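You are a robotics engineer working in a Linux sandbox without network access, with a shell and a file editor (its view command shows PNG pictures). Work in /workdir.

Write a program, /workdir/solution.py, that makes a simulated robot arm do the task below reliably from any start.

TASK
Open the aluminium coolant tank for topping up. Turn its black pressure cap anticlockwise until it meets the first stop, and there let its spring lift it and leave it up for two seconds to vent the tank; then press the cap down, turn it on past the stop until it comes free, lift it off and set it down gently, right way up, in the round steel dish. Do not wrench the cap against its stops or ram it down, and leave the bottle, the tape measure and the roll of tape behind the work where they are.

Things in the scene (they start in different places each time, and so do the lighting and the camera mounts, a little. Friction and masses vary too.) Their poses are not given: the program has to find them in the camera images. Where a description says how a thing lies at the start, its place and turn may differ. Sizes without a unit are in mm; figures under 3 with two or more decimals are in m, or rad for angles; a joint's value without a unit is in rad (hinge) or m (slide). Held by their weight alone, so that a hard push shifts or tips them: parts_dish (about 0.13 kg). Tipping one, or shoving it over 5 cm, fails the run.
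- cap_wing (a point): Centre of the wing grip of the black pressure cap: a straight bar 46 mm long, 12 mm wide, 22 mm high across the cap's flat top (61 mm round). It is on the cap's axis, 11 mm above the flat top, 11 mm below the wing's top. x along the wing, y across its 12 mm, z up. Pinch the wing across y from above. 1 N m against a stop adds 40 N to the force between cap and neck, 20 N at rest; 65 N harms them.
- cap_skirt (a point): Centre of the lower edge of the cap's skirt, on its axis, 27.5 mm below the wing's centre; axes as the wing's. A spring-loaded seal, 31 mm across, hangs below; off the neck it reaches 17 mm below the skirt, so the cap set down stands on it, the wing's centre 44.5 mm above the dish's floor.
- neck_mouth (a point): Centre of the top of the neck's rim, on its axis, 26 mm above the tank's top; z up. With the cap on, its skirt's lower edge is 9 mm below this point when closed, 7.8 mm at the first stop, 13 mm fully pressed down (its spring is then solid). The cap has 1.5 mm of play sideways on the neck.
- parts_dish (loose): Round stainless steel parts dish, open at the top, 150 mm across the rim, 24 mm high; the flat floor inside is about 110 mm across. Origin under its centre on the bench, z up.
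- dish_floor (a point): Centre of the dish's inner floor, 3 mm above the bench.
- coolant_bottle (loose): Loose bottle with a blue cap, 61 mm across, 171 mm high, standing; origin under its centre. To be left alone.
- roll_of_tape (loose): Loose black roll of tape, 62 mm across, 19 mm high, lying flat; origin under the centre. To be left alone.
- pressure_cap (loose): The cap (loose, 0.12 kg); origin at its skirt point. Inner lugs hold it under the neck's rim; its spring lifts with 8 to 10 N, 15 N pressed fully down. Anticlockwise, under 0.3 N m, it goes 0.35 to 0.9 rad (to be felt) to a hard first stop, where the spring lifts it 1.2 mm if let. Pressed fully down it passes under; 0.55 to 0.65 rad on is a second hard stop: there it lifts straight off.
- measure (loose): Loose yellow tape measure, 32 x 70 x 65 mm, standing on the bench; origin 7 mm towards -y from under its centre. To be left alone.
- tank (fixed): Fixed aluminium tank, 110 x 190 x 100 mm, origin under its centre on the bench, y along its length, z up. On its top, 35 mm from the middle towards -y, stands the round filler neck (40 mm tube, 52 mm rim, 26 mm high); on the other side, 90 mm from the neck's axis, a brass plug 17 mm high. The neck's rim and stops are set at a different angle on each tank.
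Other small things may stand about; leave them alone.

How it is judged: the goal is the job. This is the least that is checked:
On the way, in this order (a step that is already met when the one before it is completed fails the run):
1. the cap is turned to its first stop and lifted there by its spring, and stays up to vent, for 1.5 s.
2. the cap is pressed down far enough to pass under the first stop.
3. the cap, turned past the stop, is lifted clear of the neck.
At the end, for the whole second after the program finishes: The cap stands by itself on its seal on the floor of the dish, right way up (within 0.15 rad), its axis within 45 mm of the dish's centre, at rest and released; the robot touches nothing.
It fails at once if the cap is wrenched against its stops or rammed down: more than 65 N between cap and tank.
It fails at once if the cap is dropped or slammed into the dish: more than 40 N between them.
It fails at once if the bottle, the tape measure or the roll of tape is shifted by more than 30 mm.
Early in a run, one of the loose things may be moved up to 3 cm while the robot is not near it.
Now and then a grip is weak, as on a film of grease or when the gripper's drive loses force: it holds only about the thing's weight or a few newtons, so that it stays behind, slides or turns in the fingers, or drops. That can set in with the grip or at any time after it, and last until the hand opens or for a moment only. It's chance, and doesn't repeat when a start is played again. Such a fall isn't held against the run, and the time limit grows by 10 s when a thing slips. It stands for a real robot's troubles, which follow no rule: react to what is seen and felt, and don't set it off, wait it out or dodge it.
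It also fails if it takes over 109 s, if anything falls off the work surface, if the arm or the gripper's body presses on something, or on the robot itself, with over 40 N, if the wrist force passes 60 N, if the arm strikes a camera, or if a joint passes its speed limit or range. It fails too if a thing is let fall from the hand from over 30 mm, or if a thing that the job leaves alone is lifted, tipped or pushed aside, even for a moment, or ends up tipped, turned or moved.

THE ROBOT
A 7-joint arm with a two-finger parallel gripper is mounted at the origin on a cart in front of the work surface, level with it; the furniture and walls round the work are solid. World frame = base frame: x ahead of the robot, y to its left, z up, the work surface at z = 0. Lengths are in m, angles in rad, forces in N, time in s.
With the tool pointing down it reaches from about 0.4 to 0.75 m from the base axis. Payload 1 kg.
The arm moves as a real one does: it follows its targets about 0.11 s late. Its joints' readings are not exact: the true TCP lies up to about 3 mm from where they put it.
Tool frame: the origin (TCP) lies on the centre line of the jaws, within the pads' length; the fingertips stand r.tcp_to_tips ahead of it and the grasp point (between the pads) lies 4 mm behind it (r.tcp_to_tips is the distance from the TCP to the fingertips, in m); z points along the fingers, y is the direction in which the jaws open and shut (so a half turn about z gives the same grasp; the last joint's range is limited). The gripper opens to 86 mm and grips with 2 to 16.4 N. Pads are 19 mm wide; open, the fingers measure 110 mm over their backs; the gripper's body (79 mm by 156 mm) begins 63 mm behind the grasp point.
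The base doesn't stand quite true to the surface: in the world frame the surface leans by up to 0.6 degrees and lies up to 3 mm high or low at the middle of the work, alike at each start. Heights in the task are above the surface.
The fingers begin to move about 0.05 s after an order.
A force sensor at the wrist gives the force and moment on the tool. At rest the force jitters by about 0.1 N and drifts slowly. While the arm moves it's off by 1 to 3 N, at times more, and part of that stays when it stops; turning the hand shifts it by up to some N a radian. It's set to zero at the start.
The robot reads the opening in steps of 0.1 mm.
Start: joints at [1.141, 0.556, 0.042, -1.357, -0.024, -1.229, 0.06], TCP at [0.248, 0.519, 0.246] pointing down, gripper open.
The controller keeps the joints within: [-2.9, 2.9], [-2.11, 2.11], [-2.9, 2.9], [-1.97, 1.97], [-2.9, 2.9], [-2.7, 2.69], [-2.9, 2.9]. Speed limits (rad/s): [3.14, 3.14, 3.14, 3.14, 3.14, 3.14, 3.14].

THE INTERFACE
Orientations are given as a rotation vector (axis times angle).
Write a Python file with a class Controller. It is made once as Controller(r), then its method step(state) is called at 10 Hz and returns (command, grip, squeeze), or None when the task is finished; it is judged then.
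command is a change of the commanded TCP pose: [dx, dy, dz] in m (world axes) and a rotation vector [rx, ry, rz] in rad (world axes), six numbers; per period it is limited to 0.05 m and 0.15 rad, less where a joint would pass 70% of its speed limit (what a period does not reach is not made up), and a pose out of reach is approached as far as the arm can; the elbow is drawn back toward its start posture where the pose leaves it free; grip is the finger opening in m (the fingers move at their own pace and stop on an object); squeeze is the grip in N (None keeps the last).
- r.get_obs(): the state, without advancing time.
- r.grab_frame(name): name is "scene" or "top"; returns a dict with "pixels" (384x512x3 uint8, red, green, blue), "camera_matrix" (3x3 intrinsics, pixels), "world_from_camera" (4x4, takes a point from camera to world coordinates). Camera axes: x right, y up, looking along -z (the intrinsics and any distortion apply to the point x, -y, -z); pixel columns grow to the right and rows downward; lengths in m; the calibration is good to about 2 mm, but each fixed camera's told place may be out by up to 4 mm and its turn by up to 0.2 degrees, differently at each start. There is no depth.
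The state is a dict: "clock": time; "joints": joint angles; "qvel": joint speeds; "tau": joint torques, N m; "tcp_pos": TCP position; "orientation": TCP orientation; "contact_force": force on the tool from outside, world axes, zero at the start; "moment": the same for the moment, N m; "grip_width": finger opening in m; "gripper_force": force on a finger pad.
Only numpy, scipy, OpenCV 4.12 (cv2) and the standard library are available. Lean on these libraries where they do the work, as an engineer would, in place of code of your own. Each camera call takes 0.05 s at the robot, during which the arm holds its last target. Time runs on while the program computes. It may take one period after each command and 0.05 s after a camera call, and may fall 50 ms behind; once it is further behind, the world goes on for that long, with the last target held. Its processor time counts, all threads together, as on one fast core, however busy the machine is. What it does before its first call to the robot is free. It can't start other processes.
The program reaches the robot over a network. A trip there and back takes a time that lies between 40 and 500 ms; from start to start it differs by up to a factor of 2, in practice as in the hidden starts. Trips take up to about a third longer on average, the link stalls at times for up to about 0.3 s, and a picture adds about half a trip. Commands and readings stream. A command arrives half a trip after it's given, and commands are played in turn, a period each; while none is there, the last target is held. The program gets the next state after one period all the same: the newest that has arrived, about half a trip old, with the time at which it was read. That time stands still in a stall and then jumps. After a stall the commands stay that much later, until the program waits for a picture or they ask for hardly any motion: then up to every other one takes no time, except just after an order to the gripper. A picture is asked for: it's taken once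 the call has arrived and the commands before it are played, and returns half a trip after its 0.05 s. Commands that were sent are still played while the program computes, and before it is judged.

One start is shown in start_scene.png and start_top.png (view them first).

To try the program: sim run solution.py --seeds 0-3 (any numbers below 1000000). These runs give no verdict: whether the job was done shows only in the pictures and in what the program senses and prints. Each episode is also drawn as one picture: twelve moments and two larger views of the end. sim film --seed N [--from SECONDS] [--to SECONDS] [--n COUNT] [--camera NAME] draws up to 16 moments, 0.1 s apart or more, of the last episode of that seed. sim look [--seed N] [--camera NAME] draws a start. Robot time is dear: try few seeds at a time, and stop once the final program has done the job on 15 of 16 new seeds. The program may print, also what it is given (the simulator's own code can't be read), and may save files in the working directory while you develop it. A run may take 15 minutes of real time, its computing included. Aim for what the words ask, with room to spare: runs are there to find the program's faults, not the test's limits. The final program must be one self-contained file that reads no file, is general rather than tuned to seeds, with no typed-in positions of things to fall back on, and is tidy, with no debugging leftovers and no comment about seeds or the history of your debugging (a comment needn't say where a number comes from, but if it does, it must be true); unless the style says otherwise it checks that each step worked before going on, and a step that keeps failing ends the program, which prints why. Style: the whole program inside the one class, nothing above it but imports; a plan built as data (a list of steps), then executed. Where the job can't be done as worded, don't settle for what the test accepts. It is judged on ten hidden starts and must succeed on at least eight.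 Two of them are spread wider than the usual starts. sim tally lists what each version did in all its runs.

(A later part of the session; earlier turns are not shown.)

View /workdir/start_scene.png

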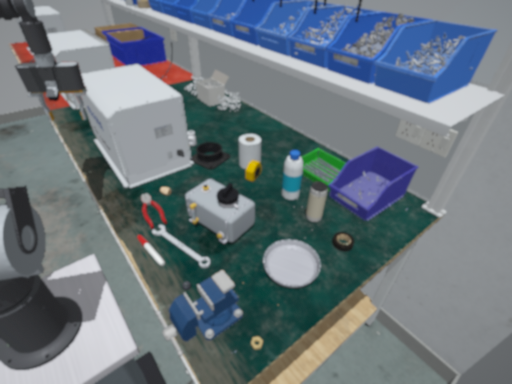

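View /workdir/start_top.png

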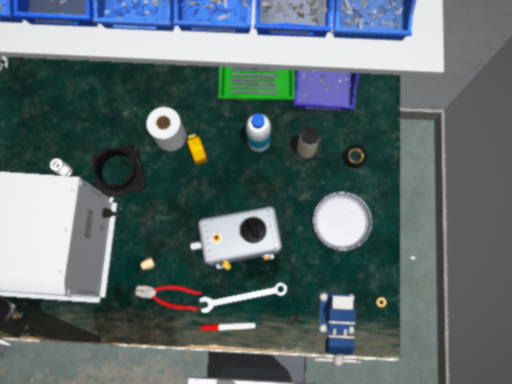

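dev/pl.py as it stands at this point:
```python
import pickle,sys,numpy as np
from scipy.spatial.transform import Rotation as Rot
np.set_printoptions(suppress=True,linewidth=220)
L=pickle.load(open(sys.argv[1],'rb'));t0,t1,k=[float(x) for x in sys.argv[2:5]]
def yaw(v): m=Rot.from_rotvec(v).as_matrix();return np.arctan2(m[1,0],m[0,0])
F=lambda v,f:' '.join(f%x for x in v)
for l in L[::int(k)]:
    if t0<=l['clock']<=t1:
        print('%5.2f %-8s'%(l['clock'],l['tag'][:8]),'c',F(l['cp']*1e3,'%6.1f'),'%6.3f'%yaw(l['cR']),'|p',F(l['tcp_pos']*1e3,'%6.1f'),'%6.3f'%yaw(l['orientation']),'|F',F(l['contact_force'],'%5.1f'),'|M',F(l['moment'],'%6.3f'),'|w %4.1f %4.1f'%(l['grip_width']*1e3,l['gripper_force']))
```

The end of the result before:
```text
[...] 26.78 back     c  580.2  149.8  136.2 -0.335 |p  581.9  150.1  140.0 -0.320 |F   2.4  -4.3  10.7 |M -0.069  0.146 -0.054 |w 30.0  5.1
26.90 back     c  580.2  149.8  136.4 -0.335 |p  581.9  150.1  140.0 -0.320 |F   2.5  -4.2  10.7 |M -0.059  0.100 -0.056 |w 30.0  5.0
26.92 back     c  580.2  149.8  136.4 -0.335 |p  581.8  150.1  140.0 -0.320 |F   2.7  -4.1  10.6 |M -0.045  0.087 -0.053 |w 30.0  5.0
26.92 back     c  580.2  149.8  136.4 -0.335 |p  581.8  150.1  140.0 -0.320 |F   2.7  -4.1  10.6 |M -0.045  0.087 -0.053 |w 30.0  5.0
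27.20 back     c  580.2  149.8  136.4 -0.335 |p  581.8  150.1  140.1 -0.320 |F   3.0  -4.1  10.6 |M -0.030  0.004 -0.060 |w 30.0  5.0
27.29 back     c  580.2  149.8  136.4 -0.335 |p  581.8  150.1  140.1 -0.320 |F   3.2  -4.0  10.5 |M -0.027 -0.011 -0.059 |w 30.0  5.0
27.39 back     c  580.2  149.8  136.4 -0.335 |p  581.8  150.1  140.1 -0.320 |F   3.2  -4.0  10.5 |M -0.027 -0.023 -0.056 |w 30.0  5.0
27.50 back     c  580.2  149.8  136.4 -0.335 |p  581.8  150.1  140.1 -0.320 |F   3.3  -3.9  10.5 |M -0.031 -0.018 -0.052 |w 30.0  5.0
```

```bash
cd /workdir; python3 dev/pl.py dev/log.pkl 11.2 16.5 1; python3 -c "
import pickle,numpy as np
np.set_printoptions(precision=3,suppress=True,linewidth=200)
from scipy.spatial.transform import Rotation as R
L=pickle.load(open('dev/log.pkl','rb'))
for l in L[::12]: print(l['tag'],l['joints'],l['tau'],R.from_rotvec(l['orientation']).as_matrix()[:,2])
"
```

View /workdir/pics/film_13_0.png

```text
11.20 open     c  580.2  149.8  152.0  1.236 |p  581.4  150.2  158.2  1.235 |F  -4.0   2.1   0.1 |M  0.361  0.696  0.003 |w 51.9  2.0
11.28 open     c  580.2  149.8  152.0  1.236 |p  581.4  150.2  158.2  1.235 |F  -4.0   2.0  -0.2 |M  0.356  0.692  0.009 |w 51.9  2.0
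11.39 open     c  580.2  149.8  152.0  1.236 |p  581.5  150.2  158.3  1.236 |F  -4.0   2.1  -0.4 |M  0.369  0.672  0.003 |w 52.1  2.0
11.50 open     c  580.2  149.8  152.0  1.236 |p  583.3  149.4  158.8  1.237 |F  -0.8   0.8  -1.1 |M  0.062  0.073  0.006 |w 57.0  0.1
11.59 open     c  580.2  149.8  152.0  1.236 |p  584.2  146.6  159.8  1.233 |F  -0.8  -0.3   0.9 |M -0.056  0.047  0.006 |w 70.4  0.0
11.70 open     c  580.2  149.8  152.0  1.236 |p  584.0  147.8  159.7  1.235 |F  -0.8   0.3   0.7 |M  0.021  0.047  0.006 |w 74.5  0.0
11.80 open     c  580.2  149.8  152.0  1.236 |p  584.0  146.9  159.7  1.234 |F  -0.3   0.1   0.7 |M -0.010  0.016 -0.007 |w 74.9  0.0
11.90 open     c  580.2  149.8  152.0  1.236 |p  583.7  147.6  159.7  1.234 |F   0.2   0.1   0.6 |M  0.002  0.001 -0.006 |w 74.9  0.0
11.99 open     c  580.2  149.8  152.0  1.236 |p  583.0  148.9  159.4  1.235 |F  -0.3   0.5   0.5 |M  0.015  0.025  0.009 |w 74.9  0.0
12.10 open     c  580.2  149.8  152.0  1.236 |p  583.1  148.4  159.6  1.233 |F  -0.3  -0.0   0.6 |M -0.020  0.016  0.000 |w 74.9  0.0
12.20 rot      c  580.2  149.8  152.0  1.216 |p  582.7  149.0  159.3  1.234 |F  -0.4   0.3   0.6 |M  0.013  0.023  0.008 |w 74.9  0.0
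12.28 rot      c  580.2  149.8  152.0  1.159 |p  582.8  148.8  159.5  1.233 |F  -0.4   0.5   0.5 |M  0.002  0.017 -0.007 |w 74.9  0.0
12.40 rot      c  580.2  149.8  152.0  1.072 |p  582.6  148.9  159.4  1.233 |F  -0.8   0.5   0.5 |M  0.006  0.026 -0.004 |w 74.9  0.0
12.50 rot      c  580.2  149.8  152.0  0.960 |p  582.6  149.4  159.5  1.229 |F  -0.2   0.4   0.7 |M -0.018  0.008  0.003 |w 74.9  0.0
12.60 rot      c  580.2  149.8  152.0  0.829 |p  581.5  152.4  159.2  1.208 |F   0.1   1.0   0.9 |M  0.015  0.008  0.008 |w 74.9  0.0
12.70 rot      c  580.2  149.8  152.0  0.683 |p  580.1  154.5  159.9  1.154 |F  -0.5  -0.2   0.5 |M  0.013  0.033 -0.000 |w 74.9  0.0
12.78 rot      c  580.2  149.8  152.0  0.529 |p  580.9  153.8  161.5  1.092 |F   0.3   0.3   0.4 |M -0.012 -0.012 -0.002 |w 74.9  0.0
12.90 rot      c  580.2  149.8  152.0  0.372 |p  580.8  153.9  161.8  0.957 |F   0.5  -0.1   0.1 |M -0.018 -0.018  0.003 |w 74.9  0.0
12.99 rot      c  580.2  149.8  152.0  0.218 |p  580.7  154.2  161.6  0.838 |F   1.2  -1.0   0.6 |M -0.020 -0.022 -0.011 |w 74.9  0.0
13.10 rot      c  580.2  149.8  152.0  0.072 |p  580.7  154.2  161.6  0.684 |F   2.2   0.0   0.3 |M -0.032 -0.060 -0.017 |w 74.9  0.0
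13.20 rot      c  580.2  149.8  152.0 -0.059 |p  580.6  154.4  161.4  0.535 |F   2.2  -1.1   1.1 |M -0.055 -0.074 -0.022 |w 74.9  0.0
13.30 rot      c  580.2  149.8  152.0 -0.172 |p  580.6  154.5  161.3  0.386 |F   3.6  -1.7   0.2 |M -0.069 -0.092 -0.024 |w 74.9  0.0
13.38 rot      c  580.2  149.8  152.0 -0.259 |p  580.6  154.6  161.2  0.261 |F   3.4  -2.1   0.3 |M -0.078 -0.103 -0.036 |w 74.9  0.0
13.50 rot      c  580.2  149.8  152.0 -0.315 |p  580.5  154.7  161.1  0.094 |F   3.1  -2.3   0.5 |M -0.096 -0.116 -0.043 |w 74.9  0.0
13.58 rot      c  580.2  149.8  152.0 -0.335 |p  580.5  154.8  161.0 -0.015 |F   3.7  -3.3   0.6 |M -0.133 -0.132 -0.046 |w 74.9  0.0
13.69 rot      c  580.2  149.8  152.0 -0.335 |p  580.5  154.9  160.9 -0.137 |F   3.8  -3.4   0.6 |M -0.138 -0.126 -0.057 |w 74.9  0.0
13.78 rot      c  580.2  149.8  152.0 -0.335 |p  580.5  154.9  160.8 -0.212 |F   3.7  -4.3   1.2 |M -0.155 -0.131 -0.056 |w 74.9  0.0
13.88 rot      c  580.2  149.8  152.0 -0.335 |p  580.5  155.0  160.7 -0.278 |F   3.3  -4.6   0.6 |M -0.159 -0.123 -0.055 |w 74.9  0.0
14.00 rot      c  580.2  149.8  152.0 -0.335 |p  580.6  154.7  160.8 -0.311 |F   3.5  -4.0   1.1 |M -0.148 -0.131 -0.058 |w 74.9  0.0
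14.10 rot      c  580.2  149.8  152.0 -0.335 |p  581.2  153.5  160.6 -0.317 |F   3.5  -4.2   1.3 |M -0.161 -0.128 -0.053 |w 74.9  0.0
14.19 rot      c  580.2  149.8  152.0 -0.335 |p  581.8  152.7  159.6 -0.318 |F   3.4  -4.6   0.6 |M -0.176 -0.106 -0.056 |w 74.9  0.0
14.30 rot      c  580.2  149.8  152.0 -0.335 |p  582.5  152.1  158.1 -0.318 |F   3.7  -4.2   1.0 |M -0.160 -0.124 -0.054 |w 74.9  0.0
14.38 rot      c  580.2  149.8  152.0 -0.335 |p  581.5  151.1  156.5 -0.319 |F   3.7  -4.9   0.3 |M -0.165 -0.115 -0.054 |w 74.9  0.0
14.50 rot      c  580.2  149.8  152.0 -0.335 |p  582.0  150.5  157.7 -0.320 |F   3.9  -4.4   1.0 |M -0.162 -0.135 -0.056 |w 74.9  0.0
14.59 rot      c  580.2  149.8  152.0 -0.335 |p  581.9  150.3  158.3 -0.321 |F   3.7  -4.5   0.5 |M -0.167 -0.116 -0.052 |w 74.9  0.0
14.70 closeW   c  580.2  149.8  152.0 -0.335 |p  581.8  150.1  158.6 -0.321 |F   3.8  -4.6   0.6 |M -0.167 -0.127 -0.051 |w 74.9  0.0
14.79 closeW   c  580.2  149.8  152.0 -0.335 |p  581.8  150.1  158.7 -0.321 |F   3.7  -4.6   0.6 |M -0.166 -0.122 -0.058 |w 74.9  0.0
14.90 closeW   c  580.2  149.8  152.0 -0.335 |p  581.8  150.1  158.8 -0.321 |F   3.6  -4.6   0.5 |M -0.166 -0.125 -0.050 |w 74.9  0.0
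15.00 closeW   c  580.2  149.8  152.0 -0.335 |p  581.8  150.1  158.8 -0.321 |F   3.7  -4.6   0.5 |M -0.170 -0.125 -0.057 |w 70.0  0.0
15.10 closeW   c  580.2  149.8  152.0 -0.335 |p  581.8  150.1  158.8 -0.321 |F   3.8  -4.5   0.6 |M -0.166 -0.120 -0.056 |w 53.8  0.0
15.20 closeW   c  580.2  149.8  152.0 -0.335 |p  581.8  150.1  158.8 -0.321 |F   3.6  -4.7   0.5 |M -0.169 -0.121 -0.056 |w 35.9  0.0
15.30 closeW   c  580.2  149.8  152.0 -0.335 |p  581.8  150.1  158.8 -0.321 |F   3.8  -4.6   0.5 |M -0.168 -0.136 -0.057 |w 17.7  0.0
15.39 closeW   c  580.2  149.8  152.0 -0.335 |p  581.5  149.5  158.9 -0.321 |F   3.3  -5.0   0.5 |M -0.203 -0.031 -0.029 |w 12.6  2.0
15.48 closeW   c  580.2  149.8  152.0 -0.335 |p  581.6  149.5  158.8 -0.320 |F   3.1  -5.3   0.8 |M -0.317 -0.042 -0.032 |w 12.6  2.0
15.60 closeW   c  580.2  149.8  152.0 -0.335 |p  581.6  149.6  158.8 -0.321 |F   3.1  -5.6   1.0 |M -0.330 -0.012 -0.028 |w 12.6  2.0
15.69 closeW   c  580.2  149.8  152.0 -0.335 |p  581.6  149.6  158.8 -0.321 |F   3.0  -5.5   0.9 |M -0.338  0.002 -0.027 |w 12.6  2.0
15.78 closeW   c  580.2  149.8  152.0 -0.335 |p  581.6  149.6  158.8 -0.321 |F   3.1  -5.6   1.0 |M -0.370  0.017 -0.029 |w 12.6  2.0
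15.88 closeW   c  580.2  149.8  152.0 -0.335 |p  581.6  149.6  158.8 -0.321 |F   3.0  -5.7   1.0 |M -0.384  0.034 -0.028 |w 12.6  2.0
15.99 closeW   c  580.2  149.8  152.0 -0.335 |p  581.6  149.7  158.8 -0.321 |F   2.7  -5.8   1.2 |M -0.414  0.045 -0.029 |w 12.6  2.0
16.09 closeW   c  580.2  149.8  152.0 -0.335 |p  581.6  149.7  158.8 -0.321 |F   2.7  -5.9   1.3 |M -0.434  0.069 -0.021 |w 12.6  2.0
16.19 closeW   c  580.2  149.8  152.0 -0.335 |p  581.6  149.7  158.8 -0.321 |F   2.8  -6.0   1.2 |M -0.459  0.083 -0.027 |w 12.6  2.0
16.30 closeW   c  580.2  149.8  152.0 -0.335 |p  581.6  149.7  158.8 -0.321 |F   2.6  -6.2   1.3 |M -0.481  0.087 -0.030 |w 12.6  2.0
16.40 closeW   c  580.2  149.8  152.0 -0.335 |p  581.6  149.7  158.8 -0.321 |F   2.4  -6.3   1.4 |M -0.503  0.102 -0.026 |w 12.6  2.0
16.48 closeW   c  580.2  149.8  152.0 -0.335 |p  581.6  149.7  158.8 -0.321 |F   2.5  -6.4   1.4 |M -0.514  0.110 -0.030 |w 12.6  2.0
 [ 1.14   0.567  0.044 -1.358 -0.021 -1.229  0.06 ] [  0.113 -29.808  -1.652  12.416  -0.615  -0.1     0.034] [-0.008 -0.01  -1.   ]
up [ 1.138  0.526  0.049 -1.295 -0.027 -1.317  0.063] [ -3.958 -39.799   2.186  13.382  -1.714  -0.796   0.184] [ 0.003  0.004 -1.   ]
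over [ 1.009  0.442  0.035 -1.277 -0.018 -1.409 -0.101] [ -5.053 -36.932  -5.621   6.559   0.393   0.724  -0.244] [ 0.009  0.011 -1.   ]
over [ 0.434  0.483 -0.017 -1.209  0.013 -1.434 -0.791] [ -3.511 -15.763   2.562  13.391  -0.958  -0.711  -0.266] [ 0.013  0.011 -1.   ]
down [ 0.272  0.583  0.034 -1.173 -0.01  -1.375 -0.937] [ -0.034 -19.044  -4.783   6.11   -0.466   0.777  -0.151] [ 0.007  0.012 -1.   ]
down [ 0.277  0.666  0.02  -1.36  -0.004 -1.107 -0.942] [  1.596 -24.597  -2.464   5.876  -0.679   0.7     0.214] [ 0.006  0.011 -1.   ]
down2 [ 0.27   0.668  0.031 -1.374 -0.013 -1.086 -0.935] [ -3.686 -19.939   1.799   5.326  -1.544   0.68    0.246] [ 0.011  0.012 -1.   ]
down2 [ 0.268  0.686  0.036 -1.392 -0.017 -1.055 -0.932] [ -3.675 -25.195   1.793   5.594  -1.669   0.774   0.2  ] [ 0.006  0.011 -1.   ]
closeL [ 0.266  0.686  0.04  -1.394 -0.019 -1.055 -0.93 ] [ -5.151 -35.139   0.839   8.655  -2.345   1.706   0.225] [ 0.004  0.011 -1.   ]
closeL [ 0.264  0.685  0.043 -1.395 -0.021 -1.054 -0.929] [ -5.395 -43.859   0.595  10.145  -2.503   1.226   0.241] [ 0.006  0.011 -1.   ]
rot [ 0.261  0.684  0.044 -1.394 -0.023 -1.054 -0.927] [  2.795 -40.434   1.846   9.747   0.45   -0.641   0.239] [ 0.008  0.011 -1.   ]
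rot [ 0.387  0.729 -0.158 -1.34   0.124 -1.067 -0.052] [  4.015 -22.181  -7.659  11.922   0.589  -0.712   0.304] [ 0.014  0.008 -1.   ]
rot [ 0.401  0.746 -0.189 -1.326  0.135 -1.074  0.519] [ -3.673 -44.373   0.367   5.525  -1.598   0.711   0.223] [ 0.01  -0.007 -1.   ]
closeW [ 0.358  0.721 -0.108 -1.352  0.07  -1.065  0.564] [ -3.317 -43.978   1.373   5.833  -1.382   0.992   0.247] [ 0.01  -0.007 -1.   ]
closeW [ 0.328  0.707 -0.055 -1.367  0.03  -1.059  0.593] [ -2.772 -43.502   2.222   6.171  -1.13    1.34    0.245] [ 0.011 -0.007 -1.   ]
touch [ 0.309  0.699 -0.02  -1.378  0.005 -1.056  0.612] [ -3.716 -43.796   1.376   5.592  -1.644  -0.689   0.213] [ 0.011 -0.006 -1.   ]
touch [ 0.297  0.697  0.001 -1.388 -0.011 -1.047  0.623] [ -3.614 -40.842   1.492   5.563  -1.639   0.678   0.214] [ 0.011 -0.006 -1.   ]
touch [ 0.29   0.698  0.013 -1.397 -0.021 -1.036  0.631] [ -3.695 -21.632   1.651   5.306  -1.595   0.726   0.18 ] [ 0.013 -0.006 -1.   ]
touch [ 0.285  0.704  0.021 -1.405 -0.027 -1.025  0.635] [ -3.616 -22.358   1.638   5.47   -1.631   0.692   0.172] [ 0.011 -0.006 -1.   ]
touch [ 0.282  0.708  0.026 -1.41  -0.03  -1.015  0.638] [ -3.67  -22.326   1.607   5.306  -1.585   0.776   0.201] [ 0.011 -0.006 -1.   ]
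hold [ 0.281  0.709  0.028 -1.413 -0.033 -1.011  0.64 ] [ -4.14  -17.258   2.083   3.986  -1.505   1.686   0.256] [ 0.012 -0.007 -1.   ]
back [ 0.28   0.709  0.03  -1.414 -0.035 -1.011  0.641] [ -4.163 -18.555   2.132   3.858  -1.519   1.712   0.258] [ 0.012 -0.007 -1.   ]
back [ 0.279  0.709  0.032 -1.413 -0.036 -1.013  0.642] [ -4.161 -31.088   2.038   6.771  -1.491  -0.19    0.196] [ 0.01  -0.007 -1.   ]
```

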